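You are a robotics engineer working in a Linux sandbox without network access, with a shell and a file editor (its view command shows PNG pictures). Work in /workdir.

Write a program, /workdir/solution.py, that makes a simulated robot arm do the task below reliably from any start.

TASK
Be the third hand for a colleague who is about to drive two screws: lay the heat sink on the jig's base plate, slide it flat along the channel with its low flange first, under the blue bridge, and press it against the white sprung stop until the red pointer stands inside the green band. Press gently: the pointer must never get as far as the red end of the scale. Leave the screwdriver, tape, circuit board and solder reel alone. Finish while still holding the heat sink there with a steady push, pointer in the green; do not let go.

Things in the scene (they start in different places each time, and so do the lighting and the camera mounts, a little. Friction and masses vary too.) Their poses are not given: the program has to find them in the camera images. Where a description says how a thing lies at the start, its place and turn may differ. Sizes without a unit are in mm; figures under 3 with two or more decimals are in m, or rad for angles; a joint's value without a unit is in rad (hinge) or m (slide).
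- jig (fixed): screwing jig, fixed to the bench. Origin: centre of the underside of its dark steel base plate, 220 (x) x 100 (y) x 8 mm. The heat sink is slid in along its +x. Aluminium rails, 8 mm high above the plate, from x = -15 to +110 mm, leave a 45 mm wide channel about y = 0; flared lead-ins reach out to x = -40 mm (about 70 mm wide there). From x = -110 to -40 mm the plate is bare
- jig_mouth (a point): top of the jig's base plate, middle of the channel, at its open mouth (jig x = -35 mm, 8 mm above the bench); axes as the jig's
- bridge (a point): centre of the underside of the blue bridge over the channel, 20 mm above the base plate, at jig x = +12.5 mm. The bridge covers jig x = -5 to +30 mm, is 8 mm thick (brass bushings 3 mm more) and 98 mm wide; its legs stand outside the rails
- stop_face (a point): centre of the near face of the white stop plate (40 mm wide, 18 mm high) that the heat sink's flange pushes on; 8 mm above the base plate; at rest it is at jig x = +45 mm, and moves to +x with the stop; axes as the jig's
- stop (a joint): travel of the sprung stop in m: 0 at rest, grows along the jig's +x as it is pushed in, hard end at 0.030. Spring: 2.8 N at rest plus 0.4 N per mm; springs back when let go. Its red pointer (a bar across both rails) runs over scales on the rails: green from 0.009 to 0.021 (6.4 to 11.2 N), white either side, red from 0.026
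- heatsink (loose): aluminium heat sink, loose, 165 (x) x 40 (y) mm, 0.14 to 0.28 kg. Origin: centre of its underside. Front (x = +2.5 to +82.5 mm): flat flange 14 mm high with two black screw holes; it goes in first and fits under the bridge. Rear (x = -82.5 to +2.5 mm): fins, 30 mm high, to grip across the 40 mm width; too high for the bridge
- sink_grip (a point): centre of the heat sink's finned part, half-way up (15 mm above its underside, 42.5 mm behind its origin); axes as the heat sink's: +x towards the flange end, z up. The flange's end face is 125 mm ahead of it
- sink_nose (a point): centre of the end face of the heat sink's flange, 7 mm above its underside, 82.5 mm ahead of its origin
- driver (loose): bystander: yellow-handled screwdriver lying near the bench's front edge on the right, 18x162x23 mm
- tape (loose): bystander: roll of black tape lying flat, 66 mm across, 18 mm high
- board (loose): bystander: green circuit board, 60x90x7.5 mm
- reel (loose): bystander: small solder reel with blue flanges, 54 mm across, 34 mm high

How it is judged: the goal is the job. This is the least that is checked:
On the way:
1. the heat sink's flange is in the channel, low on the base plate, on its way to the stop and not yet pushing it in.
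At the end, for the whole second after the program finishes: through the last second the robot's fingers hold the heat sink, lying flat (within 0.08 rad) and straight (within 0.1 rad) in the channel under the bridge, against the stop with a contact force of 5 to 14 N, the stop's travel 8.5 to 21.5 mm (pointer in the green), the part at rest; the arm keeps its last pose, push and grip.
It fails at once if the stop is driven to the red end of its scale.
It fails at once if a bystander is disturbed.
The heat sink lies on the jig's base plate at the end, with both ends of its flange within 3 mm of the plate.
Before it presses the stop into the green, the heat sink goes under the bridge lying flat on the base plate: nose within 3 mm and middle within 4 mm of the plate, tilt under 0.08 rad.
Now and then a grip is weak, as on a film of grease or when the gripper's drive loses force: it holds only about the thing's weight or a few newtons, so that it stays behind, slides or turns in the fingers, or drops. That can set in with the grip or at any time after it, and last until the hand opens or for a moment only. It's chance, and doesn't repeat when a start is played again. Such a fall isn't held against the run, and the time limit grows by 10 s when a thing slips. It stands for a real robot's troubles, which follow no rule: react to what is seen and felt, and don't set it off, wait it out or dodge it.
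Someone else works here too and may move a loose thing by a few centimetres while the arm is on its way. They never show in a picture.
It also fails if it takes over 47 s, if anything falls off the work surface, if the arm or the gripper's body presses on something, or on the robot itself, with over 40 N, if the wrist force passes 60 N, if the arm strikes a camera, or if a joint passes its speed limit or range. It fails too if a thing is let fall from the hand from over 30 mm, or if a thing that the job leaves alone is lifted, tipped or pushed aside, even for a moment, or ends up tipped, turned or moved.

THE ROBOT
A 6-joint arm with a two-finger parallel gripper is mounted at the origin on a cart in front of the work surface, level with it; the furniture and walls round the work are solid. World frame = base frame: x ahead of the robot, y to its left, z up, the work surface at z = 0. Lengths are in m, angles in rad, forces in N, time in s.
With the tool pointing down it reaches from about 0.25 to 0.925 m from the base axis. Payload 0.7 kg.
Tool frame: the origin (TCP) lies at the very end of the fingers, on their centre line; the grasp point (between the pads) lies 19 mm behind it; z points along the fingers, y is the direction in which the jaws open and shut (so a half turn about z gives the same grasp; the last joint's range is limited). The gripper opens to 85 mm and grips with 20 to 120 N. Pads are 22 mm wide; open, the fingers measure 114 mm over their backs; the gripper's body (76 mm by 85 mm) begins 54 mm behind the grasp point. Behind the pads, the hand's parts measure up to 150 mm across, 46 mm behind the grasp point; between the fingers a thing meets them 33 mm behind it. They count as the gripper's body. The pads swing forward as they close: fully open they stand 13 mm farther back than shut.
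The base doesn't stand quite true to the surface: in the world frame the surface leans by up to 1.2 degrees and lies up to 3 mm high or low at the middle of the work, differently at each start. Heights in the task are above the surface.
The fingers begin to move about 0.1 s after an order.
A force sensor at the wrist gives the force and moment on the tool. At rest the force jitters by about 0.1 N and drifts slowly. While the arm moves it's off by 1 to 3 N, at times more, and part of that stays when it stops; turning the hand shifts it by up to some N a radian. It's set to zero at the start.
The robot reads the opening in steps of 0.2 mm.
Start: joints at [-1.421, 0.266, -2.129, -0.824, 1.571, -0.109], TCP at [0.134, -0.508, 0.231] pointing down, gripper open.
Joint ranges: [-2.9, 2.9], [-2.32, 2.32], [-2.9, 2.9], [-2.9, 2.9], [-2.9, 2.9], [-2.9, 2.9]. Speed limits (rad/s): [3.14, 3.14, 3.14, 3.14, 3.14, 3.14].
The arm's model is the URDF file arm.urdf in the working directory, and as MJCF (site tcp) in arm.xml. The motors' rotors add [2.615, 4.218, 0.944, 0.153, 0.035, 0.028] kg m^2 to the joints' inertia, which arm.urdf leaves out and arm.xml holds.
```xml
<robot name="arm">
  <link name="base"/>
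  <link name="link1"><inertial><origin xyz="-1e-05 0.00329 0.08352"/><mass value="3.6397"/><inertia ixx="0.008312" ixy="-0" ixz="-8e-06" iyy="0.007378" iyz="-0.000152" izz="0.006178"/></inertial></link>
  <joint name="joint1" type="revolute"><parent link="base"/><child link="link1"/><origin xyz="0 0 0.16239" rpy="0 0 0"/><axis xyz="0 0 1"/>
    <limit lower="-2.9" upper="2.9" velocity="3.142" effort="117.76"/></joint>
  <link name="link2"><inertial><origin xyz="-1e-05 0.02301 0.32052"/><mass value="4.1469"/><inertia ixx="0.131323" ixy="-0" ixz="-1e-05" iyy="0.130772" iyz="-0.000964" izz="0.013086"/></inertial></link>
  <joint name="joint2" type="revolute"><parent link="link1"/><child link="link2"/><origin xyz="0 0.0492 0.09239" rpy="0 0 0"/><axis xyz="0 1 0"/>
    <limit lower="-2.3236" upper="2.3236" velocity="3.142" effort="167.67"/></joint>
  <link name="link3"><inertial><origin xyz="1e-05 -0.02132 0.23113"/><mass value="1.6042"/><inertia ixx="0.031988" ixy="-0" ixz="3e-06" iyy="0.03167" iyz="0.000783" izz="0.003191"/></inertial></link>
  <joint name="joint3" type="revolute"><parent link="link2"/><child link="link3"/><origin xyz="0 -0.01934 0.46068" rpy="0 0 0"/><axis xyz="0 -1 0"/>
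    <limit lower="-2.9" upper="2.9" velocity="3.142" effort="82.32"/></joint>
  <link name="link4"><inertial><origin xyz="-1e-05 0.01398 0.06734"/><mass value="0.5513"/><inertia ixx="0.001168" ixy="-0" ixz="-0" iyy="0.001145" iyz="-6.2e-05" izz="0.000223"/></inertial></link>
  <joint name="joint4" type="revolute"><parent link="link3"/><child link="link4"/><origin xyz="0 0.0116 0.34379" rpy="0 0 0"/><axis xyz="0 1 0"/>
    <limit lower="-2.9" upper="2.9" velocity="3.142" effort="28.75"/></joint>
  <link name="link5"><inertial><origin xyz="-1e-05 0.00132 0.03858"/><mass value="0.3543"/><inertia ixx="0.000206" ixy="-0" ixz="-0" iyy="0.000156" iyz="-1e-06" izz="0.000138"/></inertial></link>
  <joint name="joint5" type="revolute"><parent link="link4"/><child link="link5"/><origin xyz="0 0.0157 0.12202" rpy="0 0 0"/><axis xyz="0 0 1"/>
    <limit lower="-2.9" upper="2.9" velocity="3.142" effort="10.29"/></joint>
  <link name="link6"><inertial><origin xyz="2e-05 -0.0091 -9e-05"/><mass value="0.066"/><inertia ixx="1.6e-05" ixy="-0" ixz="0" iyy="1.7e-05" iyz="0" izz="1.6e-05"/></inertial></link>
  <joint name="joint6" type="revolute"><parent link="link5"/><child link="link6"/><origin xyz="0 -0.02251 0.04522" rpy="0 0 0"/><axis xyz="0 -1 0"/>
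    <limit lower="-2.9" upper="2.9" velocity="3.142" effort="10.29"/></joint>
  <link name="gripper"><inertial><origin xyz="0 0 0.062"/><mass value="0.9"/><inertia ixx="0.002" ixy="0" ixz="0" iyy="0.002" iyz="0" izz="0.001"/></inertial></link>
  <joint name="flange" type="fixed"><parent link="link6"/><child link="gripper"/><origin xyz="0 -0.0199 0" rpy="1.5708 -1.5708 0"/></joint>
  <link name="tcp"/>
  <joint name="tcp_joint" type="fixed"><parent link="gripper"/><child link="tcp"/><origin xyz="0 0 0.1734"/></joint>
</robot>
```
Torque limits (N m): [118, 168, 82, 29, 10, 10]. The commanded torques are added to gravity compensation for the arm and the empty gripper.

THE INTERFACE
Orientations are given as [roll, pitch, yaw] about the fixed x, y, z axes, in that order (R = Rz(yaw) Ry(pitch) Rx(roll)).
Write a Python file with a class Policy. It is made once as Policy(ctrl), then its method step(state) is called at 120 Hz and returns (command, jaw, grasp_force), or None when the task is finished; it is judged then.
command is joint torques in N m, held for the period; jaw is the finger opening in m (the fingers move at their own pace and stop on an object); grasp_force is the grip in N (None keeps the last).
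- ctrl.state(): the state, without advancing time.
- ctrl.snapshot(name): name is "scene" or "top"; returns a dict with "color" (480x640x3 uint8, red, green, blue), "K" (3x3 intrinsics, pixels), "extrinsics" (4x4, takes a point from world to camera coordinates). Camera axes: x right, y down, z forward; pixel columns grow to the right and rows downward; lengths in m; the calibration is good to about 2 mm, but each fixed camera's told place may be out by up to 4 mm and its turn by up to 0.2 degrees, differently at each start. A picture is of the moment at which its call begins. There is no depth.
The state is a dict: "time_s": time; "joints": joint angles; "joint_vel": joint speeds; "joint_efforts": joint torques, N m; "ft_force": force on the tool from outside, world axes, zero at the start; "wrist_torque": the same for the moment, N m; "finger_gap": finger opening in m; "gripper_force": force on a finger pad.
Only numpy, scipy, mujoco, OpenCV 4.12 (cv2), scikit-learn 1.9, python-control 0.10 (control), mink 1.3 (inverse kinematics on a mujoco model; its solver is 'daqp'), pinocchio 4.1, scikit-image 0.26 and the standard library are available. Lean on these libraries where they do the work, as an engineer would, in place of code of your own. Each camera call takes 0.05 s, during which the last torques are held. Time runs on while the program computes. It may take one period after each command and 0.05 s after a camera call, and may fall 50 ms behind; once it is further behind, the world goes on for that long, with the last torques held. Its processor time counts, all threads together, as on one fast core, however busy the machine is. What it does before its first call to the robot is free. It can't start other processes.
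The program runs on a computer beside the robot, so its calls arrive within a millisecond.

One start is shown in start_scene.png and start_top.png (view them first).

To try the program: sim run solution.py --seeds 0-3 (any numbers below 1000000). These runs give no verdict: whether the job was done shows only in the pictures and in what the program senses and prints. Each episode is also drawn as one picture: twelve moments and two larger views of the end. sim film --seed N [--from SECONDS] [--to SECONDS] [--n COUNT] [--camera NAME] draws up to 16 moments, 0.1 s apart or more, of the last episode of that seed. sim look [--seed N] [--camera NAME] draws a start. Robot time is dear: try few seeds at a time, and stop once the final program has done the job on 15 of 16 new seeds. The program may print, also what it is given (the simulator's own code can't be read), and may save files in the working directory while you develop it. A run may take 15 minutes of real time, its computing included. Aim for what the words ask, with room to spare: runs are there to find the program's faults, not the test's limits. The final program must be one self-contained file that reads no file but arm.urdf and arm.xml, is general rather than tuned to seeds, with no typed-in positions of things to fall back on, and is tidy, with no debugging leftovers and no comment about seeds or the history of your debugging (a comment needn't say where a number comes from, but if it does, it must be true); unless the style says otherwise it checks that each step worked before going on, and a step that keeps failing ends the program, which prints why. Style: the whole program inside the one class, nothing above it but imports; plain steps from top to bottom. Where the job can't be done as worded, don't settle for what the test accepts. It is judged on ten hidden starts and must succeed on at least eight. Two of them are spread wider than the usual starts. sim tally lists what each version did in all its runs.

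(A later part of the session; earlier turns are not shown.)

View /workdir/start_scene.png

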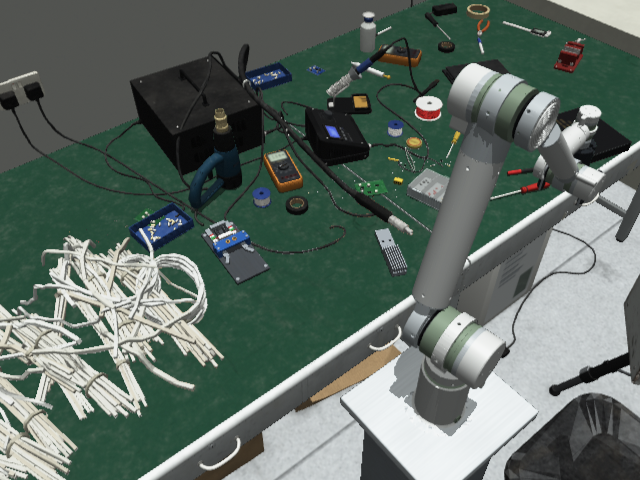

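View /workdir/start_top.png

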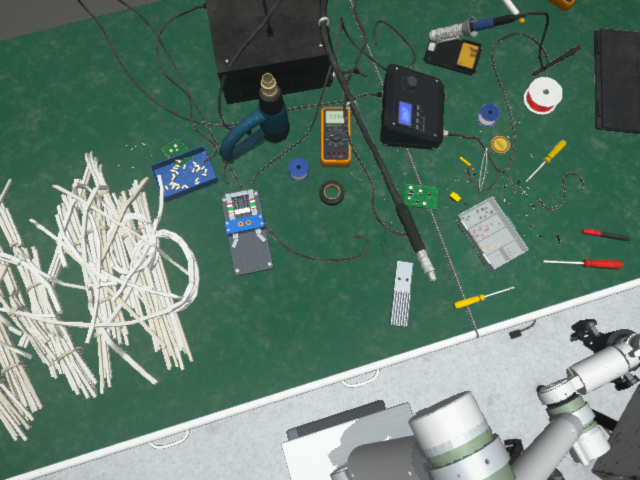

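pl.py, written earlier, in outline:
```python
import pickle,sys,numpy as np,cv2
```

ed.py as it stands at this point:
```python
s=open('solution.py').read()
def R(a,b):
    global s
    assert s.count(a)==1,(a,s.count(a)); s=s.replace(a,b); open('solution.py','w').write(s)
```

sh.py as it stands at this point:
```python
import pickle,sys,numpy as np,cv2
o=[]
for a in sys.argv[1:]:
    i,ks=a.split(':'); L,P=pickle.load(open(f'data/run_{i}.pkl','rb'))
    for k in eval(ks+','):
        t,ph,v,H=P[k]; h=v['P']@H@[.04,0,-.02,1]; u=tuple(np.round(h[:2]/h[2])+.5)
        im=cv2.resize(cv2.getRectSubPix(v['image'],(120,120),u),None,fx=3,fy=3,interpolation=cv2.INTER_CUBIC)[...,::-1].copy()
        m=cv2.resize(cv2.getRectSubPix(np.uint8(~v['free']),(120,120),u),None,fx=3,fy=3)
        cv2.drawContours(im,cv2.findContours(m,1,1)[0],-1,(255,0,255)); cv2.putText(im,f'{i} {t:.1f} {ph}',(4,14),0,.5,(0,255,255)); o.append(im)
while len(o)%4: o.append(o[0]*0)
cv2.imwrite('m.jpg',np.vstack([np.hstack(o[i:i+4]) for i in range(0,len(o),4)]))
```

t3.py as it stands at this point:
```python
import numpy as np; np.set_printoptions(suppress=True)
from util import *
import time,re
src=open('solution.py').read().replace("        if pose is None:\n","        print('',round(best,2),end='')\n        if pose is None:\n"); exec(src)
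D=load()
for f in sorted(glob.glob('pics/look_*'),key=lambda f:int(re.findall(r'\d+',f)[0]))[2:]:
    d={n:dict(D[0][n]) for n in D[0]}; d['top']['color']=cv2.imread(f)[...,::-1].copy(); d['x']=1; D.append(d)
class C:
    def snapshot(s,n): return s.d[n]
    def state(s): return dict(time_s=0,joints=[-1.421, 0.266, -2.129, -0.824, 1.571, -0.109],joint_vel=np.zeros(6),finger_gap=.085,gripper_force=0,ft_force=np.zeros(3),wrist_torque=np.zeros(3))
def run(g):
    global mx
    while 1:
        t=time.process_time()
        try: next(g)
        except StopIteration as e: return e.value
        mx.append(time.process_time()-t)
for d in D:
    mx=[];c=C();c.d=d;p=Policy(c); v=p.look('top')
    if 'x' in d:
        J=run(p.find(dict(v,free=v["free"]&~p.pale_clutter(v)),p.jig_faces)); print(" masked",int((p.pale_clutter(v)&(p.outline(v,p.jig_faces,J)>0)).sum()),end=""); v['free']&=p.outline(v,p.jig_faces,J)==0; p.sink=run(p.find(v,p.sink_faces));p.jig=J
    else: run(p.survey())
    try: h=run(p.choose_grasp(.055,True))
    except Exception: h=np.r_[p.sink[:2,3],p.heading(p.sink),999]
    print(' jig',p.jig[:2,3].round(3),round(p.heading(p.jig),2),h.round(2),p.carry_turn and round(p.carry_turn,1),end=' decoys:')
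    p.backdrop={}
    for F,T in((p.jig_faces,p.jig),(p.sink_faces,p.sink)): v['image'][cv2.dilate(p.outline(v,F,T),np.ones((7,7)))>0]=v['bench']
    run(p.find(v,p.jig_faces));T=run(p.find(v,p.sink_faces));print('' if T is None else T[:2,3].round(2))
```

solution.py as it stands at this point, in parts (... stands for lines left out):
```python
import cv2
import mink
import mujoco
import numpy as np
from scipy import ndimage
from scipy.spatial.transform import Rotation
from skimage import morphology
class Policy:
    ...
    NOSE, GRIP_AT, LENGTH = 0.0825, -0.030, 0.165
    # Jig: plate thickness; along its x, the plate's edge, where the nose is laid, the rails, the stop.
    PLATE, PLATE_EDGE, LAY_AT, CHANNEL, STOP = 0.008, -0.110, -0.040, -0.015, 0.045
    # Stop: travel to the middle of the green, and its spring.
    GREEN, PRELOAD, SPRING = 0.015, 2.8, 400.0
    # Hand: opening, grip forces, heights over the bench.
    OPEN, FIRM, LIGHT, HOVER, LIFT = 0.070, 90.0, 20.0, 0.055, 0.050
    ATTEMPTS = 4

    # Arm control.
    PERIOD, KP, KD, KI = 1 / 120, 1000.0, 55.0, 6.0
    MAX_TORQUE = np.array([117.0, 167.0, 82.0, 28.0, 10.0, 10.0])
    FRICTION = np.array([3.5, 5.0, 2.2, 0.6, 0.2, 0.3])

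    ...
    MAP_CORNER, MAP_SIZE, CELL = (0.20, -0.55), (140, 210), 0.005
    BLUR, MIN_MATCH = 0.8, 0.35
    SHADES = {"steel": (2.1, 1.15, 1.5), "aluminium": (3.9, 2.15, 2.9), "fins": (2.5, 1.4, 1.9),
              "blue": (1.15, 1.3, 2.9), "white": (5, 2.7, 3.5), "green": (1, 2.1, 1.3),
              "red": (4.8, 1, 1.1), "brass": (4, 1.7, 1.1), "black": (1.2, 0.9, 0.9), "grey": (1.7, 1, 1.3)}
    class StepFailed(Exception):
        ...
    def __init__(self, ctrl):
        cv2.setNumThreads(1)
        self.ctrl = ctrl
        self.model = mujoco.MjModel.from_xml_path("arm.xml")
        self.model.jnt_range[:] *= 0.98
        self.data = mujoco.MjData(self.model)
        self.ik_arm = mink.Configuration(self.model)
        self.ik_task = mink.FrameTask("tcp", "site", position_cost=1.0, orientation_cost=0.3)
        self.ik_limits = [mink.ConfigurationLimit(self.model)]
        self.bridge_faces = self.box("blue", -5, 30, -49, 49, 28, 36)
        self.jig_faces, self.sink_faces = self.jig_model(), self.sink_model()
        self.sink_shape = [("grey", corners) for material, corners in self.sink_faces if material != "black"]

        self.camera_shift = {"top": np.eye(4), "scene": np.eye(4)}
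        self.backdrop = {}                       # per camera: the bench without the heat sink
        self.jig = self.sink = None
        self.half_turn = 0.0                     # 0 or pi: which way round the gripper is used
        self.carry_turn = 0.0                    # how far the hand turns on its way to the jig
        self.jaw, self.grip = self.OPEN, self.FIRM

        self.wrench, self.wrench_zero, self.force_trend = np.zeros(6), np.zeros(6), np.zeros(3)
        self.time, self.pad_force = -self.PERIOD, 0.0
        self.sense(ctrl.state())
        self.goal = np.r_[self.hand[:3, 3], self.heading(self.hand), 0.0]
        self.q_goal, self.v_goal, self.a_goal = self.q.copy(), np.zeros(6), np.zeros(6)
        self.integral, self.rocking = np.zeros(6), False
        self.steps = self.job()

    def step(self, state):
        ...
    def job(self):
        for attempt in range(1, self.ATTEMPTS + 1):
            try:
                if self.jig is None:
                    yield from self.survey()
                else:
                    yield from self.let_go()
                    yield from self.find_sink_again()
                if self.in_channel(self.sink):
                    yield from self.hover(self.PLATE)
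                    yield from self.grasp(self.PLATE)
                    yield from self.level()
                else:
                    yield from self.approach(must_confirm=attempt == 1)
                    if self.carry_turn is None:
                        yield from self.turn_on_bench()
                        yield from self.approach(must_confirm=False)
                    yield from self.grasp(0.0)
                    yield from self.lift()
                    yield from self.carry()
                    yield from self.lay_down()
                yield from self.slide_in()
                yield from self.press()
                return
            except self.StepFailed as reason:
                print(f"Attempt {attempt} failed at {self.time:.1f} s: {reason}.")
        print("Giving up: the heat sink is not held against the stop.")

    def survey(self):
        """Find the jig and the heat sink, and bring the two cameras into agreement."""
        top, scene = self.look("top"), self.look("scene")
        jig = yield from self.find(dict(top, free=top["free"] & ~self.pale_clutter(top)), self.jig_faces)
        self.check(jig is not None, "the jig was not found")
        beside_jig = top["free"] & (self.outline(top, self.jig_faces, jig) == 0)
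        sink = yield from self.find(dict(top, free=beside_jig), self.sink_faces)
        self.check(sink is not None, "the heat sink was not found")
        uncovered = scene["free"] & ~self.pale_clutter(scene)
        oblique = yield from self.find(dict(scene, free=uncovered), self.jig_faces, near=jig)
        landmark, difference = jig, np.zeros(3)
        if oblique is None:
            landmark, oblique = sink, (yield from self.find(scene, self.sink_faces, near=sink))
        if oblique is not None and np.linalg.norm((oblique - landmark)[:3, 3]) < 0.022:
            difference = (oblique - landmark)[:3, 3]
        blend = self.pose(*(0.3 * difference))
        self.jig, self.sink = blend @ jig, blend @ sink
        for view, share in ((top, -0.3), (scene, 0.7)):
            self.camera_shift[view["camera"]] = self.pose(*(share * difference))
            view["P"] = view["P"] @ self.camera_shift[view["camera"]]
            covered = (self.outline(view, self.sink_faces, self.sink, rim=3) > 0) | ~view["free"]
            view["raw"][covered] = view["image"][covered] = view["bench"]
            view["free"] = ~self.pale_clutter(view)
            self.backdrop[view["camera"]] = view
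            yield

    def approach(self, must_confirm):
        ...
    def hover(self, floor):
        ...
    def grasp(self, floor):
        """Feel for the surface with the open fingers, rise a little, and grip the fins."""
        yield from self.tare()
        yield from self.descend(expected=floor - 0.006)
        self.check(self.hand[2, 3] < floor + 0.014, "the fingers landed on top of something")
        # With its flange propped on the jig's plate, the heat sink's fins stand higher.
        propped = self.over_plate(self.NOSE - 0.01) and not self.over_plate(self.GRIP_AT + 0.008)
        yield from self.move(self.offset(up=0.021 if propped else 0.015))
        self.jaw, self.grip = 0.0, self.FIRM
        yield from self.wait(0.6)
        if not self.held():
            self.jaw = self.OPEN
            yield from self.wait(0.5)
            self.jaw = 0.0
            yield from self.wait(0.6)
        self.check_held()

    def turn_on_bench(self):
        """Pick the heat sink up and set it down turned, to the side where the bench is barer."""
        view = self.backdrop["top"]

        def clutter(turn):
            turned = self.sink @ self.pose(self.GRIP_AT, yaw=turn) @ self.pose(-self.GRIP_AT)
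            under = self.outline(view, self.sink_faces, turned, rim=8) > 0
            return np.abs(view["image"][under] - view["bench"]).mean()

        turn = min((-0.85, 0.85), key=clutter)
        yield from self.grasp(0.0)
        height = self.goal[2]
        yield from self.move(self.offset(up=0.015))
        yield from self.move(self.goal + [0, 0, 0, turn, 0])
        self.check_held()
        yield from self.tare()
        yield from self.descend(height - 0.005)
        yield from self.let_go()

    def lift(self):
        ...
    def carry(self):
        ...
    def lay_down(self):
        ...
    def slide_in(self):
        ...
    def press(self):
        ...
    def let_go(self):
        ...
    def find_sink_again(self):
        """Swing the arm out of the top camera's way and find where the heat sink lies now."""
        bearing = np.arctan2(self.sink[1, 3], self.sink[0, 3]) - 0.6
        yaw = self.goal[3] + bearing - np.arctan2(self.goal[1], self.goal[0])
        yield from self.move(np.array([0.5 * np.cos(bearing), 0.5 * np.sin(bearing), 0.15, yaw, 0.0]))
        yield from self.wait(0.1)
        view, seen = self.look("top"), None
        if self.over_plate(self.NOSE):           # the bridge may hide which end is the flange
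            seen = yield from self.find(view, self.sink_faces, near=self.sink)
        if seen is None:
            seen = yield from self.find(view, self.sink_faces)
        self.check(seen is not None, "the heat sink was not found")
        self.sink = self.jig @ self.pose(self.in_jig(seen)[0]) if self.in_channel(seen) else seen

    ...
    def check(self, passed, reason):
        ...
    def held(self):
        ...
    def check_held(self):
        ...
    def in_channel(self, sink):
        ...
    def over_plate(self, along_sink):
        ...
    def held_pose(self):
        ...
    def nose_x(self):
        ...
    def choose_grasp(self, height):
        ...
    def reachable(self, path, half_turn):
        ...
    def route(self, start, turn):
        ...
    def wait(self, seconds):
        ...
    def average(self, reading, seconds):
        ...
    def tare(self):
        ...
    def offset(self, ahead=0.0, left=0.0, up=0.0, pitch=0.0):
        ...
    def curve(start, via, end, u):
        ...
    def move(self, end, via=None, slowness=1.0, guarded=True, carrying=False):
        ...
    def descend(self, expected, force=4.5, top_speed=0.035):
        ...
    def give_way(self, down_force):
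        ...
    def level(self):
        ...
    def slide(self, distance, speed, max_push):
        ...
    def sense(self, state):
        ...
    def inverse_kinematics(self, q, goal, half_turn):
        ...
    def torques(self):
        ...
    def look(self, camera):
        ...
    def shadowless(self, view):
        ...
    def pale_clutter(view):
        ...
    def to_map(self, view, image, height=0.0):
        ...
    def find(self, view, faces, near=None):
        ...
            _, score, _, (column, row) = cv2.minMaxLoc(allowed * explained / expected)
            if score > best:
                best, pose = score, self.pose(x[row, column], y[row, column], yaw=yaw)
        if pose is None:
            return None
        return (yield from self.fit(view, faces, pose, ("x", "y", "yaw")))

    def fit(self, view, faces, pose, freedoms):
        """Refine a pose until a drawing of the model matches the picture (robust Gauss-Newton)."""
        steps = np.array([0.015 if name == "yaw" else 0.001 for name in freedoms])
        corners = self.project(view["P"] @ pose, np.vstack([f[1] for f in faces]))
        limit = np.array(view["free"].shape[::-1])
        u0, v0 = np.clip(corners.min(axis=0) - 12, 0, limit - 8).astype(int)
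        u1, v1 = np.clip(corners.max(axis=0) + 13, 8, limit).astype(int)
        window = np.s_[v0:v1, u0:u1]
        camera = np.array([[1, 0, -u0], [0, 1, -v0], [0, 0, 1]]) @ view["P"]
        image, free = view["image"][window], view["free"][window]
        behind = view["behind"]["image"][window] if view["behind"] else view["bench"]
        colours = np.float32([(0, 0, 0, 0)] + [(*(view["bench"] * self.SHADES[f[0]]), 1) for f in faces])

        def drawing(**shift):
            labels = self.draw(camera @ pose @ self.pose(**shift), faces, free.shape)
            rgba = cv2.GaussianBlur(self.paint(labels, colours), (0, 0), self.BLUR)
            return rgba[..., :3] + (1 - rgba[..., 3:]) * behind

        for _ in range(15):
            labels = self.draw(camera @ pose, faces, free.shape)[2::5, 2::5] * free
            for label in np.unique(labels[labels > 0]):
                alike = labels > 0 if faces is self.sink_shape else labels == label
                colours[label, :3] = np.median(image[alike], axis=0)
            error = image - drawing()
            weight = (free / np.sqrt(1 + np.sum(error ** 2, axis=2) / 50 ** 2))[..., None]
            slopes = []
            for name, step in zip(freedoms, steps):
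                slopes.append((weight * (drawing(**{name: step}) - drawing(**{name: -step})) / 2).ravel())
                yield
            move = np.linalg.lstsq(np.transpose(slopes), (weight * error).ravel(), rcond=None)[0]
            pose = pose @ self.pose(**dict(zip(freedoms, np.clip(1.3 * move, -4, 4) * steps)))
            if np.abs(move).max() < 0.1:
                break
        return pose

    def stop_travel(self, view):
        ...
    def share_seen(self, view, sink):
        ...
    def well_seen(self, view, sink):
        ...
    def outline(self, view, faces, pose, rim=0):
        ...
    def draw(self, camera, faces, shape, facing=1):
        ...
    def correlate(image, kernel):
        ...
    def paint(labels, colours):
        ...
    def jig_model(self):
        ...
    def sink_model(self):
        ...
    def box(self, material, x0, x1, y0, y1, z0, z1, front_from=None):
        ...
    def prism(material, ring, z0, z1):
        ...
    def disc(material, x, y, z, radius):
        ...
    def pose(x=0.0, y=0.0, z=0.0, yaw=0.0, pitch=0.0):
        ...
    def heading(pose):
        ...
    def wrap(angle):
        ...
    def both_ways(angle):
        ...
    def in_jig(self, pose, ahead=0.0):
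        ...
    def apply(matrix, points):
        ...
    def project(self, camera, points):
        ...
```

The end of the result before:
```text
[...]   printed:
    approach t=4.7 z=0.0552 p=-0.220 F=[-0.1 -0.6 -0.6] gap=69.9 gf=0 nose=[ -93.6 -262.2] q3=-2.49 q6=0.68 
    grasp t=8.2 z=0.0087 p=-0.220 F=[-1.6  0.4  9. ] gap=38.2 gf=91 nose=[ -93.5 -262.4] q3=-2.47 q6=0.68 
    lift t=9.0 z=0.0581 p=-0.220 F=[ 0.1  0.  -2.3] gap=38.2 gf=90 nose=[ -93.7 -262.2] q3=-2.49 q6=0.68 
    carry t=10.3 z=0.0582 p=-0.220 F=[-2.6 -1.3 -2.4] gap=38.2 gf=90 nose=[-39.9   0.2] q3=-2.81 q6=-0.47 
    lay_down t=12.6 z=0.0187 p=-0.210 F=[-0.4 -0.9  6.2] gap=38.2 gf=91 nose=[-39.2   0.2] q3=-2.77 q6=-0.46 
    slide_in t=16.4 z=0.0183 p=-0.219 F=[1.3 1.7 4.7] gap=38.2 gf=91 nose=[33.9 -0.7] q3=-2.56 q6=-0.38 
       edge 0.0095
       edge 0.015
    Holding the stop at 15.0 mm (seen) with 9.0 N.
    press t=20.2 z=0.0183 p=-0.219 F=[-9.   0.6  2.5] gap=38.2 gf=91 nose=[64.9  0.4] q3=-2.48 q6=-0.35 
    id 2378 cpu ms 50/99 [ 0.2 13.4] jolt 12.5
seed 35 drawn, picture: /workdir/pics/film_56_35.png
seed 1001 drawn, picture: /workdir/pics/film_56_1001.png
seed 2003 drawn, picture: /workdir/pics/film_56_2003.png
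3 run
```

```bash
cd /workdir; python -c "
from pl import *
np.set_printoptions(suppress=True,linewidth=150)
L,p=pickle.load(open('data/run_7730.pkl','rb'))
for t in np.arange(33.2,37.4,.2):
    m=L[(L[:,0]>t)&(L[:,0]<t+.2)].mean(0); print(round(t,1),(m[[8,10]]*1e3).round(1),m[11:14].round(2),m[14:17].round(3))"
```

```text
33.2 [  50.5 -218.7] [-0.13  0.27  0.48] [0.    0.004 0.002]
33.4 [  43.5 -219.5] [ 0.13 -0.05  0.16] [ 0.001 -0.009  0.001]
33.6 [  36.5 -220. ] [-0.06  0.04  0.09] [-0.    -0.002  0.002]
33.8 [  29.8 -220. ] [ 0.17 -0.09  0.34] [ 0.001 -0.     0.001]
34.0 [  25.4 -219.8] [0.04 0.36 0.01] [-0.003 -0.001  0.005]
34.2 [  22.6 -219.9] [ 0.12  0.37 -0.04] [-0.    -0.001  0.005]
34.4 [  19.8 -220. ] [-0.13  0.17 -0.05] [-0.002 -0.002  0.005]
34.6 [  17. -220.] [-0.22  0.22 -0.16] [-0.001  0.001  0.001]
34.8 [  14.2 -220. ] [-0.31  0.31 -0.25] [-0.001 -0.     0.002]
35.0 [  11.4 -220. ] [-0.05  0.42  0.04] [-0.002 -0.001  0.004]
35.2 [   9.7 -221.3] [-0.09  0.28  2.75] [-0.026  0.004  0.004]
35.4 [   9.7 -217.2] [-0.3   0.27  1.96] [-0.025 -0.059 -0.003]
35.6 [   9.7 -209.5] [-0.23 -0.68  4.09] [-0.21  -0.308 -0.068]
35.8 [   9.9 -201.7] [ 0.33 -0.79  5.33] [-0.251 -0.535 -0.075]
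36.0 [  10.2 -194.3] [ 0.6  -0.56  6.12] [-0.201 -0.677 -0.041]
36.2 [  10.5 -187.8] [0.37 0.93 6.31] [ 0.083 -0.697  0.082]
36.4 [  10.8 -184.2] [-1.86  0.56  6.91] [-0.008 -0.234  0.015]
36.6 [  11.3 -183.8] [-1.86  0.34  4.39] [-0.057 -0.122 -0.009]
36.8 [  11.6 -184.5] [-1.1   0.08  2.87] [-0.035 -0.078 -0.011]
37.0 [  11.8 -185.5] [-0.85  0.17  2.39] [-0.032 -0.054 -0.004]
37.2 [  12.  -186.4] [-1.09 -0.17  2.77] [-0.037 -0.054 -0.014]
```

```bash
cd /workdir; python - <<'E'
import ed
from ed import R
s=ed.s
R(s[s.index("        for sidestep in"):s.index("    def press(")],'''        for sidestep in (0.0025, 0.0025, -0.003, -0.003, None):
            arrived = yield from self.slide(max(self.STOP - 0.012 - self.nose_x(), 0.0), 0.024, max_push=8.0)
            if arrived:
                break
            self.check(sidestep is not None, "the heat sink is caught in the channel")
            # A corner has caught. The moments tell which; if stepping away fails twice, try the other way.
            caught_left = yield from self.average(lambda: self.moment[2] - 0.65 * self.moment[0], 0.1)
            yield from self.move(self.offset(-0.004, -sidestep * np.sign(caught_left)))
        yield from self.level()

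''')
R("where the nose is laid, the rails, the stop.","where the nose is laid, and the stop.")
R("LAY_AT, CHANNEL, STOP = 0.008, -0.110, -0.040, -0.015, 0.045","LAY_AT, STOP = 0.008, -0.110, -0.038, 0.045")
R('''too early")
''','''too early")
        yield from self.move(self.offset(up=0.003))
        yield from self.tare()                   # the sensor's zero shifts on the way down
''')
R("self.give_way(6.0)","self.give_way(7.0)")
R("load > 4.5 and abs(lopsided / load) < on_plate / 5","load > 5.5 and abs(lopsided / load) < on_plate / 12")
E
cat solution.py devtail.txt > dev.py; sim run dev.py --seeds 2003,56,10 | grep -v "  fit"
```

```text
seed 2003: ran (42.61 s)
  peaks (forces smoothed over 0.04 s; joint_speed as a share of its limit): {'wrist_N': 15.33, 'joint_speed': 0.63}
  printed:
    find_sink_again t=7.3 z=0.1500 p=0.000 F=[-4.4 -2.9 -0. ] gap=69.9 gf=0 nose=[-604.8 -460.4] q3=-2.29 q6=2.48 
    approach t=9.1 z=0.0551 p=-0.220 F=[-4.2 -1.  -0.4] gap=69.9 gf=0 nose=[-293.5 -464.7] q3=-1.90 q6=2.56 
    grasp t=12.6 z=0.0089 p=-0.220 F=[ 1.4 -2.3 15.1] gap=38.9 gf=85 nose=[-293.4 -465.8] q3=-1.90 q6=2.55 
    lift t=13.3 z=0.0580 p=-0.220 F=[-0.3 -0.3 -2. ] gap=38.9 gf=87 nose=[-294.1 -465. ] q3=-1.90 q6=2.55 
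    carry t=15.9 z=0.0584 p=-0.220 F=[-4.1 -4.  -1.6] gap=38.9 gf=87 nose=[-38.2  -0.2] q3=-2.63 q6=-0.01 
    lay_down t=20.0 z=0.0124 p=-0.202 F=[0.2 0.5 6.3] gap=38.9 gf=88 nose=[-38.5  -0. ] q3=-2.60 q6=-0.01 
    slide_in t=24.5 z=0.0127 p=-0.214 F=[ 1.2 -0.   6.1] gap=38.9 gf=88 nose=[32.8  4.7] q3=-2.40 q6=-0.00 
       edge None
    Attempt 1 failed at 28.5 s: the stop has pushed the heat sink back.
    let_go t=30.4 z=0.0700 p=-0.214 F=[0.2 0.2 1.2] gap=69.9 gf=0 nose=[66.3  4.4] q3=-2.32 q6=-0.00 
    find_sink_again t=32.3 z=0.1498 p=0.000 F=[-1.3  0.7  1.7] gap=69.9 gf=0 nose=[ -63.7 -358.7] q3=-2.29 q6=-0.01 
    grasp t=37.7 z=0.0124 p=-0.220 F=[-1.4  1.   8.3] gap=38.2 gf=92 nose=[40.8  0.2] q3=-2.38 q6=-0.01 
    slide_in t=38.5 z=0.0124 p=-0.218 F=[-1.2 -0.7  4.6] gap=38.2 gf=92 nose=[39.9  0.2] q3=-2.38 q6=-0.01 
       edge None
       edge None
    Holding the stop at 16.0 mm (felt) with 8.5 N.
    press t=41.3 z=0.0125 p=-0.218 F=[-8.6 -0.   2.6] gap=38.2 gf=91 nose=[59.6  0.5] q3=-2.32 q6=-0.01 
    id 7730 cpu ms 50/99 [ 0.  10.7] jolt 16.6
seed 56: ran (36.31 s)
  peaks (forces smoothed over 0.04 s; joint_speed as a share of its limit): {'wrist_N': 10.39, 'joint_speed': 0.65}
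  printed:
    approach t=4.1 z=0.0551 p=-0.220 F=[ 0.1 -2.1 -0.6] gap=69.9 gf=0 nose=[-120.9 -101.1] q3=-1.77 q6=0.28 
    grasp t=7.4 z=0.0103 p=-0.220 F=[-1.5 -0.9  5.8] gap=38.6 gf=74 nose=[-120.2 -101. ] q3=-1.78 q6=0.28 
    Attempt 1 failed at 8.8 s: no firm grip on the fins (39 mm, 46 N).
    let_go t=11.1 z=0.0698 p=-0.220 F=[ 0.4 -2.7 -0.2] gap=69.9 gf=0 nose=[-149.7 -189.3] q3=-1.77 q6=-0.49 
    find_sink_again t=13.4 z=0.1500 p=0.000 F=[ 0.9 -0.7  0.3] gap=69.9 gf=0 nose=[-450.2 -319.7] q3=-2.29 q6=-0.56 
    approach t=17.0 z=0.0550 p=-0.220 F=[5.  0.8 0.8] gap=69.9 gf=0 nose=[-150.6 -193. ] q3=-1.78 q6=2.64 
    grasp t=20.4 z=0.0101 p=-0.220 F=[-2.2  0.6  9.5] gap=38.2 gf=91 nose=[-150. -193.] q3=-1.78 q6=2.64 
    lift t=21.4 z=0.0596 p=-0.220 F=[-0.2  0.3 -2.3] gap=38.2 gf=90 nose=[-150.5 -192.8] q3=-1.78 q6=2.64 
    carry t=24.2 z=0.0594 p=-0.220 F=[ 3.2  3.6 -2.1] gap=38.2 gf=90 nose=[-38.   -0.3] q3=-2.50 q6=-0.21 
    lay_down t=28.2 z=0.0177 p=-0.188 F=[0.5 0.6 6.8] gap=38.2 gf=91 nose=[-38.    0.4] q3=-2.47 q6=-0.20 
    slide_in t=32.1 z=0.0170 p=-0.186 F=[ 0.4  0.  11.6] gap=38.2 gf=91 nose=[33.8  2.3] q3=-2.27 q6=-0.17 
       edge 0.0115
       edge 0.015
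    Holding the stop at 15.0 mm (seen) with 8.8 N.
    press t=35.0 z=0.0179 p=-0.186 F=[-9.  -0.1  2.7] gap=38.2 gf=90 nose=[55.9  2.3] q3=-2.20 q6=-0.16 
    id 1887 cpu ms 50/99 [ 0.  10.5] jolt 13.3
seed 10: ran (21.22 s)
  peaks (forces smoothed over 0.04 s; joint_speed as a share of its limit): {'wrist_N': 13.0, 'joint_speed': 0.6}
  printed:
    approach t=3.6 z=0.0551 p=-0.220 F=[-1.1 -0.1 -0. ] gap=69.9 gf=0 nose=[-135.6 -409.6] q3=-2.22 q6=1.66 
    grasp t=6.9 z=0.0111 p=-0.220 F=[-1.3 -2.  12.6] gap=38.2 gf=91 nose=[-134.8 -410.1] q3=-2.21 q6=1.66 
    lift t=7.7 z=0.0603 p=-0.220 F=[ 0.4 -0.2 -2.4] gap=38.2 gf=90 nose=[-136.1 -409.6] q3=-2.22 q6=1.66 
    carry t=9.4 z=0.0607 p=-0.220 F=[ 0.8 -3.1 -2.8] gap=38.2 gf=90 nose=[-38.  -0.] q3=-2.54 q6=0.20 
    lay_down t=13.0 z=0.0219 p=-0.193 F=[-0.  -0.5  6.9] gap=38.2 gf=91 nose=[-38.3  -0.2] q3=-2.51 q6=0.21 
    slide_in t=16.8 z=0.0208 p=-0.195 F=[1.8 0.5 8.6] gap=38.2 gf=92 nose=[32.8  0.8] q3=-2.32 q6=0.18 
       edge 0.009
       edge 0.0155
    Holding the stop at 15.5 mm (seen) with 8.8 N.
    press t=19.9 z=0.0210 p=-0.195 F=[-8.9  0.9  3.1] gap=38.2 gf=91 nose=[57.5  0.7] q3=-2.25 q6=0.17 
    id 7077 cpu ms 50/99 [ 0.  11.1] jolt 14.0
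seed 10 drawn, picture: /workdir/pics/film_59_10.png
seed 56 drawn, picture: /workdir/pics/film_59_56.png
seed 2003 drawn, picture: /workdir/pics/film_59_2003.png
3 run
```

```bash
cd /workdir; python -m pyflakes solution.py 2>/dev/null; awk 'length>118' solution.py; for r in 3000-3003 3004-3007; do sim run solution.py --seeds $r; done
```

```text
seed 3000: ran (39.35 s)
  peaks (forces smoothed over 0.04 s; joint_speed as a share of its limit): {'wrist_N': 11.89, 'joint_speed': 0.66}; upsets: ['heatsink was moved 17 mm at 2.5 s']
  printed:
    Holding the stop at 15.5 mm (seen) with 9.4 N.
seed 3001: ran (21.53 s)
  peaks (forces smoothed over 0.04 s; joint_speed as a share of its limit): {'wrist_N': 16.95, 'joint_speed': 0.61}
  printed:
    Holding the stop at 15.0 mm (seen) with 7.8 N.
seed 3002: ran (43.54 s)
  peaks (forces smoothed over 0.04 s; joint_speed as a share of its limit): {'wrist_N': 24.26, 'joint_speed': 0.27}
  printed:
    Attempt 1 failed at 9.2 s: no firm grip on the fins (36 mm, 88 N).
    Attempt 2 failed at 20.1 s: no firm grip on the fins (36 mm, 88 N).
    Attempt 3 failed at 31.0 s: no firm grip on the fins (36 mm, 88 N).
    Attempt 4 failed at 42.2 s: no firm grip on the fins (36 mm, 88 N).
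    Giving up: the heat sink is not held against the stop.
seed 3003: ran (22.05 s)
  peaks (forces smoothed over 0.04 s; joint_speed as a share of its limit): {'wrist_N': 13.88, 'joint_speed': 0.65}
  printed:
    Holding the stop at 15.0 mm (seen) with 8.8 N.
seed 3000 drawn, picture: /workdir/pics/film_63_3000.png
seed 3001 drawn, picture: /workdir/pics/film_63_3001.png
seed 3002 drawn, picture: /workdir/pics/film_63_3002.png
seed 3003 drawn, picture: /workdir/pics/film_63_3003.png
4 run
seed 3004: ran (22.72 s)
  peaks (forces smoothed over 0.04 s; joint_speed as a share of its limit): {'wrist_N': 12.72, 'joint_speed': 0.64}
  printed:
    Holding the stop at 15.0 mm (seen) with 8.9 N.
seed 3005: ran (24.35 s)
  peaks (forces smoothed over 0.04 s; joint_speed as a share of its limit): {'wrist_N': 9.22, 'joint_speed': 0.33}; upsets: ['heatsink was moved 35 mm at 2.6 s']
  printed:
    Holding the stop at 15.0 mm (seen) with 8.7 N.
seed 3006: ran (27.57 s)
  peaks (forces smoothed over 0.04 s; joint_speed as a share of its limit): {'wrist_N': 10.26, 'joint_speed': 0.65}; upsets: ['heatsink was moved 27 mm at 2.9 s']
  printed:
    Holding the stop at 15.0 mm (seen) with 9.1 N.
seed 3007: ran (44.67 s)
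  peaks (forces smoothed over 0.04 s; joint_speed as a share of its limit): {'wrist_N': 19.4, 'joint_speed': 0.66}; upsets: ['heatsink was moved 22 mm at 2.8 s']
  printed:
    Attempt 1 failed at 8.7 s: the grip gave way on the move.
    Attempt 2 failed at 20.2 s: the grip gave way on the move.
    Holding the stop at 14.5 mm (seen) with 8.9 N.
seed 3004 drawn, picture: /workdir/pics/film_67_3004.png
seed 3005 drawn, picture: /workdir/pics/film_67_3005.png
seed 3006 drawn, picture: /workdir/pics/film_67_3006.png
seed 3007 drawn, picture: /workdir/pics/film_67_3007.png
4 run
```

```bash
cd /workdir; (sed 's/ATTEMPTS = 4/ATTEMPTS = 1/' solution.py; cat devtail.txt; printf '\ndef _s(s):\n    yield\n    raise s.StepFailed("cut")\nPolicy.carry=_s\n') > devp.py; sim run devp.py --seeds 3002,3007 | tee o.txt; ids=($(grep -oP '  id \K\d+' o.txt)); python sh.py ${ids[0]}:2,3 ${ids[1]}:2,3
for i in ${ids[@]}; do python -c "
import pickle,numpy as np
L,_=pickle.load(open('data/run_$i.pkl','rb'));np.set_printoptions(suppress=True,linewidth=150);k=np.argmax(L[:,17]<.045);print(L[k-110:k+130:10][:,[0,8,11,12,13,17,31]].round(4))"; done
```

View /workdir/m.jpg

```text
seed 3002: ran (9.7 s)
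  peaks (forces smoothed over 0.04 s; joint_speed as a share of its limit): {'wrist_N': 21.0, 'joint_speed': 0.27}
  printed:
       fit top [0.614  0.0721] 0.283 d=[-1.7 -2.5] seen=1.00
       fit top [ 0.476  -0.2606] 2.261 d=[-8.1 -1.4] seen=1.00
       fit scene [0.6124 0.0688] 0.275 d=[-1.4  4.3] seen=1.00
       fit scene [ 0.4704 -0.2544] 2.282 d=[ 0.2 -0.6] seen=0.96
       fit scene [ 0.47   -0.2547] 2.261 d=[0.  0.4] seen=0.94
       fit scene [ 0.4704 -0.2544] 2.282 d=[ 0.2 -0.7] seen=0.96
       fit scene [ 0.47   -0.2547] 2.261 d=[0.1 0.5] seen=0.94
    approach t=4.6 z=0.0551 p=-0.220 F=[-0.2 -0.5 -0. ] gap=69.9 gf=0 nose=[-261.2 -197. ] q3=-2.01 q6=0.24 
    grasp t=8.1 z=0.0083 p=-0.220 F=[ 0.1  0.1 -1.2] gap=38.2 gf=32 nose=[-261.3 -196.8] q3=-2.02 q6=0.24 
    Attempt 1 failed at 8.4 s: the grip gave way on the move.
    Giving up: the heat sink is not held against the stop.
    id 4030 cpu ms 50/99 [ 0.3 16.3] jolt 20.9
seed 3007: ran (10.66 s)
  peaks (forces smoothed over 0.04 s; joint_speed as a share of its limit): {'wrist_N': 18.96, 'joint_speed': 0.57}; upsets: ['heatsink was moved 22 mm at 2.8 s']
  printed:
       fit top [0.5461 0.2175] 0.111 d=[1.4 2.3] seen=0.94
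       fit top [ 0.4785 -0.1026] 2.143 d=[-4.  -1.7] seen=1.00
       fit scene [0.538  0.2213] 0.117 d=[-1.8  1.5] seen=0.90
       fit scene [ 0.4626 -0.1176] 2.157 d=[3.3 0.7] seen=0.89
       fit scene [ 0.4626 -0.1178] 2.143 d=[-0.2  0.1] seen=0.88
       fit scene [ 0.4624 -0.1172] 2.156 d=[3.8 0.7] seen=0.98
       fit scene [ 0.4623 -0.1173] 2.143 d=[-0.   0.1] seen=0.97
    approach t=5.1 z=0.0552 p=-0.220 F=[ 2.1 -2.3  0.3] gap=69.9 gf=0 nose=[-154.5 -251.9] q3=-2.22 q6=-2.61 
    grasp t=8.4 z=0.0113 p=-0.220 F=[ 1.5  0.9 19.1] gap=38.2 gf=91 nose=[-153.8 -251.9] q3=-2.23 q6=-2.61 
       fit scene [ 0.4643 -0.1172] 2.143 d=[ 0.1 -1.4] seen=0.80
       fit scene [ 0.463  -0.1158] 2.143 d=[1.8 0.4] seen=0.82
    lift t=9.3 z=0.0606 p=-0.220 F=[-0.1  0.3 -1.7] gap=38.2 gf=90 nose=[-154.7 -251.3] q3=-2.22 q6=-2.61 
    Attempt 1 failed at 9.4 s: cut.
    Giving up: the heat sink is not held against the stop.
    id 784 cpu ms 50/99 [ 0.  15.5] jolt 19.6
seed 3002 drawn, picture: /workdir/pics/film_69_3002.png
seed 3007 drawn, picture: /workdir/pics/film_69_3007.png
2 run
[[ 6.8583 -0.0046 -0.2202  0.179   0.1291  0.0699  0.    ]
 [ 6.9417 -0.0058 -0.3086  0.2088  0.4013  0.0699  0.    ]
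 [ 7.025  -0.0068  1.0412  0.4525  4.398   0.0699  2.7641]
 [ 7.1083 -0.0069  3.1154  1.7462  7.415   0.0699  3.5178]
 [ 7.1917 -0.0068  3.2135  1.5803  6.0002  0.0699  2.7122]
 [ 7.275  -0.0024 -0.5206 -0.4912  0.3482  0.0699  0.    ]
 [ 7.3583  0.0046 -0.4402  0.826   0.5403  0.0699  0.    ]
 [ 7.4417  0.0081  0.1094  0.1566  0.8082  0.0699  0.    ]
 [ 7.525   0.0081 -0.1616 -0.0238  0.1471  0.0699  0.    ]
 [ 7.6083  0.0082  0.0183  0.0534 -0.1086  0.0686  0.    ]
 [ 7.6917  0.0081  0.0762  0.0959 -0.19    0.0571  0.    ]
 [ 7.775   0.0081  0.025  -0.0701 -0.1479  0.0444  0.    ]
 [ 7.8583  0.0087  4.3984  0.9546 20.5204  0.0359 88.1123]
 [ 7.9417  0.0088  4.777   0.8511 20.2642  0.0359 87.9522]
 [ 8.025   0.0085 -0.9623  0.2845  3.9824  0.0357 93.6359]
 [ 8.1583  0.0083 -0.0779 -0.0373 -0.9437  0.0395  9.8857]
 [ 8.2417  0.0084  0.1163  0.2113 -1.0838  0.0397  7.4145]
 [ 8.325   0.0103 -0.0933  0.0282 -0.1874  0.0397  4.6053]]
[[ 7.1667 -0.0019 -0.1413 -0.0669  0.4572  0.0699  0.    ]
 [ 7.25   -0.0031  0.0104 -0.3146  0.341   0.0699  0.    ]
 [ 7.3333 -0.0042  1.1298  0.1966  4.4729  0.0699  2.9073]
 [ 7.4167 -0.0043  3.1891  1.3041  8.6966  0.0699  3.9982]
 [ 7.5    -0.0041  2.911   1.3243  6.059   0.0699  2.5228]
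 [ 7.5833  0.0004 -0.2381  0.757   0.4195  0.0699  0.    ]
 [ 7.6667  0.0073 -0.3395  0.1241  1.0289  0.0699  0.    ]
 [ 7.75    0.0108 -0.0924  0.0945  0.8893  0.0699  0.    ]
 [ 7.8333  0.0109  0.0518 -0.0008  0.0243  0.0699  0.    ]
 [ 7.9167  0.0109 -0.0598 -0.2359 -0.0497  0.0686  0.    ]
 [ 8.      0.0109  0.1088 -0.2086 -0.0249  0.0571  0.    ]
 [ 8.0833  0.0109 -1.0397  2.2896  0.1067  0.0444  0.6973]
 [ 8.1667  0.0113  1.5054  0.8013 19.4361  0.0382 90.8266]
 [ 8.25    0.0113  1.4559  0.7927 18.9802  0.0382 90.7975]
 [ 8.3333  0.0113  1.5784  0.8215 18.9062  0.0382 90.7979]
 [ 8.4667  0.0113  1.5666  0.8928 18.9127  0.0382 90.798 ]
 [ 8.55    0.0118  0.7234  0.2474 -2.4037  0.0382 90.1892]
 [ 8.6333  0.0181  1.2636 -0.1598 -2.9172  0.0382 90.1905]
 [ 8.7167  0.0298 -0.1191 -1.0499 -1.2494  0.0382 90.187 ]
 [ 8.8     0.043   0.5469 -0.4136 -2.008   0.0382 90.1852]
 [ 8.8833  0.0539 -0.4507 -0.8103  0.1331  0.0382 90.1832]
 [ 8.9667  0.0597 -0.2386  0.3744 -0.7095  0.0382 90.1832]
 [ 9.05    0.0606 -0.2819  0.7261 -1.6257  0.0382 90.187 ]
 [ 9.1333  0.0606 -0.07    0.4545 -1.6312  0.0382 90.1859]]
```

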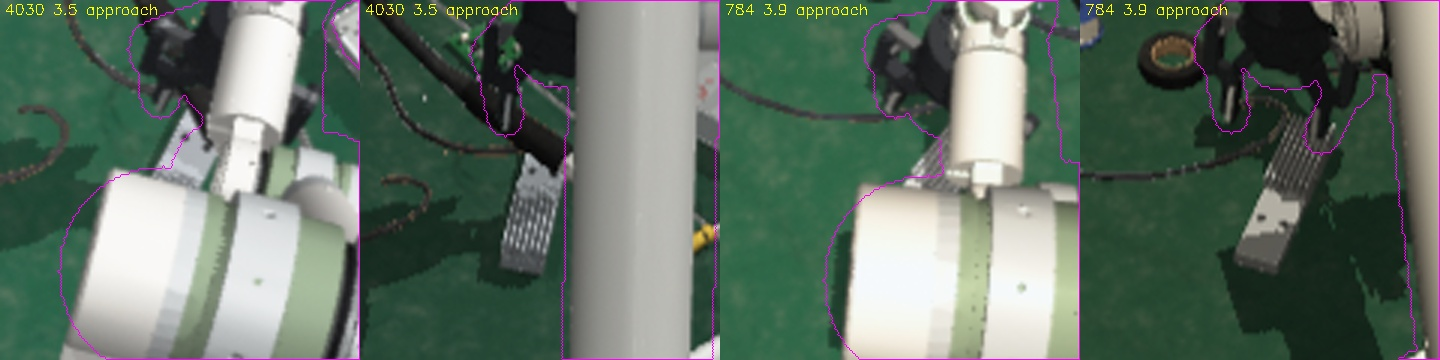

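```bash
cd /workdir; python - <<'E'
import ed
from ed import R
R('''        sink = yield from self.find(dict(top, free=beside_jig), self.sink_faces)
        self.check(sink is not None, "the heat sink was not found")
''','''        sink = yield from self.find_sink(dict(top, free=beside_jig))
''')
R('''            seen = yield from self.find(view, self.sink_faces)
        self.check(seen is not None, "the heat sink was not found")
''','''            seen = yield from self.find_sink(view)
''')
R('''    def fit(self''','''    def find_sink(self, view):
        """The heat sink's pose in a top view. Dark things may cover it; the striped end is the fins."""
        sink = yield from self.find(view, self.sink_faces)
        self.check(sink is not None, "the heat sink was not found")
        red, green = (view["image"][..., c] / view["bench"][c] for c in (0, 1))
        dark = cv2.erode(np.uint8((green < 0.8) & (red > 1.4 * green)), morphology.disk(2))
        view = dict(view, free=view["free"] & (cv2.dilate(dark, morphology.disk(3)) == 0))
        yield
        stripes = np.abs(view["raw"][..., 0] - view["image"][..., 0])
        halves = self.box("fins", -75, -8, -15, 15, 22, 22), self.box("fins", 8, 75, -15, 15, 22, 22)
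        rear, front = (np.sum((stripes > 0.4 * view["bench"][0]) & view["free"]
                              & (self.outline(view, half, sink) > 0)) for half in halves)
        if front > rear:
            sink = sink @ self.pose(yaw=np.pi)
        return (yield from self.fit(view, self.sink_faces, sink, ("x", "y", "yaw")))

    def fit(self''')
R('''                else:
                    yield from self.let_go()
                    yield from self.find_sink_again()
''','''                else:
                    in_place = self.jaw == 0.0 and np.linalg.norm(self.held_pose() - self.picked_at) < 0.02
                    yield from self.let_go()
                    seen_clearly = not in_place or self.over_plate(self.NOSE) or attempt == self.ATTEMPTS
                    if seen_clearly:
                        yield from self.find_sink_again()
''')
R('''            try:
''','''            seen_clearly = False                 # whether the arm has just stood aside for a look
            try:
''')
R("must_confirm=attempt == 1","must_confirm=not seen_clearly")
R("self.jaw, self.grip = 0.0, self.FIRM","self.jaw, self.grip, self.picked_at = 0.0, self.FIRM, self.held_pose()")
R("self.jig = self.sink = None","self.jig = self.sink = self.picked_at = None")
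E
time (for s in 3002 2003 $(seq 100 219); do sim look --seed $s --camera top >/dev/null; done)
cat > t8.py <<'E'
exec(open('t3.py').read().split('for d in D:\n')[0])
o=[]
for k,d in enumerate(D):
    mx=[];c=C();c.d=d;p=Policy(c); v=p.look('top')
    J=run(p.find(dict(v,free=v['free']&~p.pale_clutter(v)),p.jig_faces))
    T=run(p.find_sink(dict(v,free=v['free']&(p.outline(v,p.jig_faces,J)==0)))); raw=d['top']['color']; print(' |',k,J[:2,3].round(2),round(p.heading(J),2),T[:2,3].round(2))
    p.jig,p.sink=J,T
    try: run(p.choose_grasp(.055))
    except Exception: print('UNREACH',k)
    cc=p.project(v['P']@T,np.zeros((1,3)))[0].astype(int)-42
    im=cv2.resize(cv2.getRectSubPix(raw,(84,84),tuple(cc+41.5)),None,fx=3,fy=3,interpolation=cv2.INTER_CUBIC)[...,::-1].copy()
    for f in p.sink_faces:
        if np.ptp(f[1][:,2])==0: cv2.polylines(im,[np.int32(((p.project(v['P']@T,f[1])-cc)*3+1)*16)],True,(255,0,255),1,cv2.LINE_AA,4)
    cv2.putText(im,str(k),(3,14),0,.5,(0,255,255))
    m=(p.outline(v,p.sink_faces,T,6)>0)&(p.outline(v,p.sink_faces,T,2)==0); o.append((-(raw[m][:,0]>.8*raw[m][:,1]).mean(),k,im))
o=[x[2] for x in sorted(o)[:24]]
cv2.imwrite('m.jpg',np.vstack([np.hstack(o[i:i+6]) for i in range(0,24,6)]))
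E
OMP_NUM_THREADS=1 python t8.py > o.txt; wc -l o.txt; grep -B1 UNREACH o.txt; sort -k2 -n o.txt | head -8; sort -n o.txt | head -6; awk '{gsub(/[][]/," "); if ($7>0.45||$7<-0.45) print}' o.txt
```

View /workdir/m.jpg

```text
188 o.txt
 0.6 0.58 | 67 [0.52 0.24] 0.31 [ 0.48 -0.28]
 0.6 0.58 | 8 [0.55 0.23] 0.3 [ 0.51 -0.31]
 0.75 0.6 | 133 [0.54 0.08] 0.25 [ 0.48 -0.28]
 0.8 0.64 | 66 [0.59 0.07] 0.29 [ 0.45 -0.27]
 0.79 0.66 | 75 [ 0.56 -0.02] 0.07 [ 0.5  -0.29]
 0.82 0.68 | 77 [0.59 0.13] -0.26 [ 0.42 -0.24]
 0.69 0.69 | 119 [0.58 0.09] 0.07 [ 0.59 -0.08]
 0.77 0.71 | 145 [ 0.66 -0.01] 0.0 [ 0.44 -0.21]
 0.51 0.85 | 151 [0.64 0.23] -0.32 [ 0.53 -0.15]
 0.54 0.86 | 118 [0.59 0.23] -0.08 [ 0.48 -0.11]
 0.55 0.8 | 56 [0.67 0.22] 0.06 [ 0.45 -0.22]
 0.6 0.58 | 67 [0.52 0.24] 0.31 [ 0.48 -0.28]
 0.6 0.58 | 8 [0.55 0.23] 0.3 [ 0.51 -0.31]
 0.61 0.87 | 126 [0.65 0.24] -0.0 [ 0.54 -0.  ]

real	8m36.640s
user	0m5.438s
sys	0m1.413s
```

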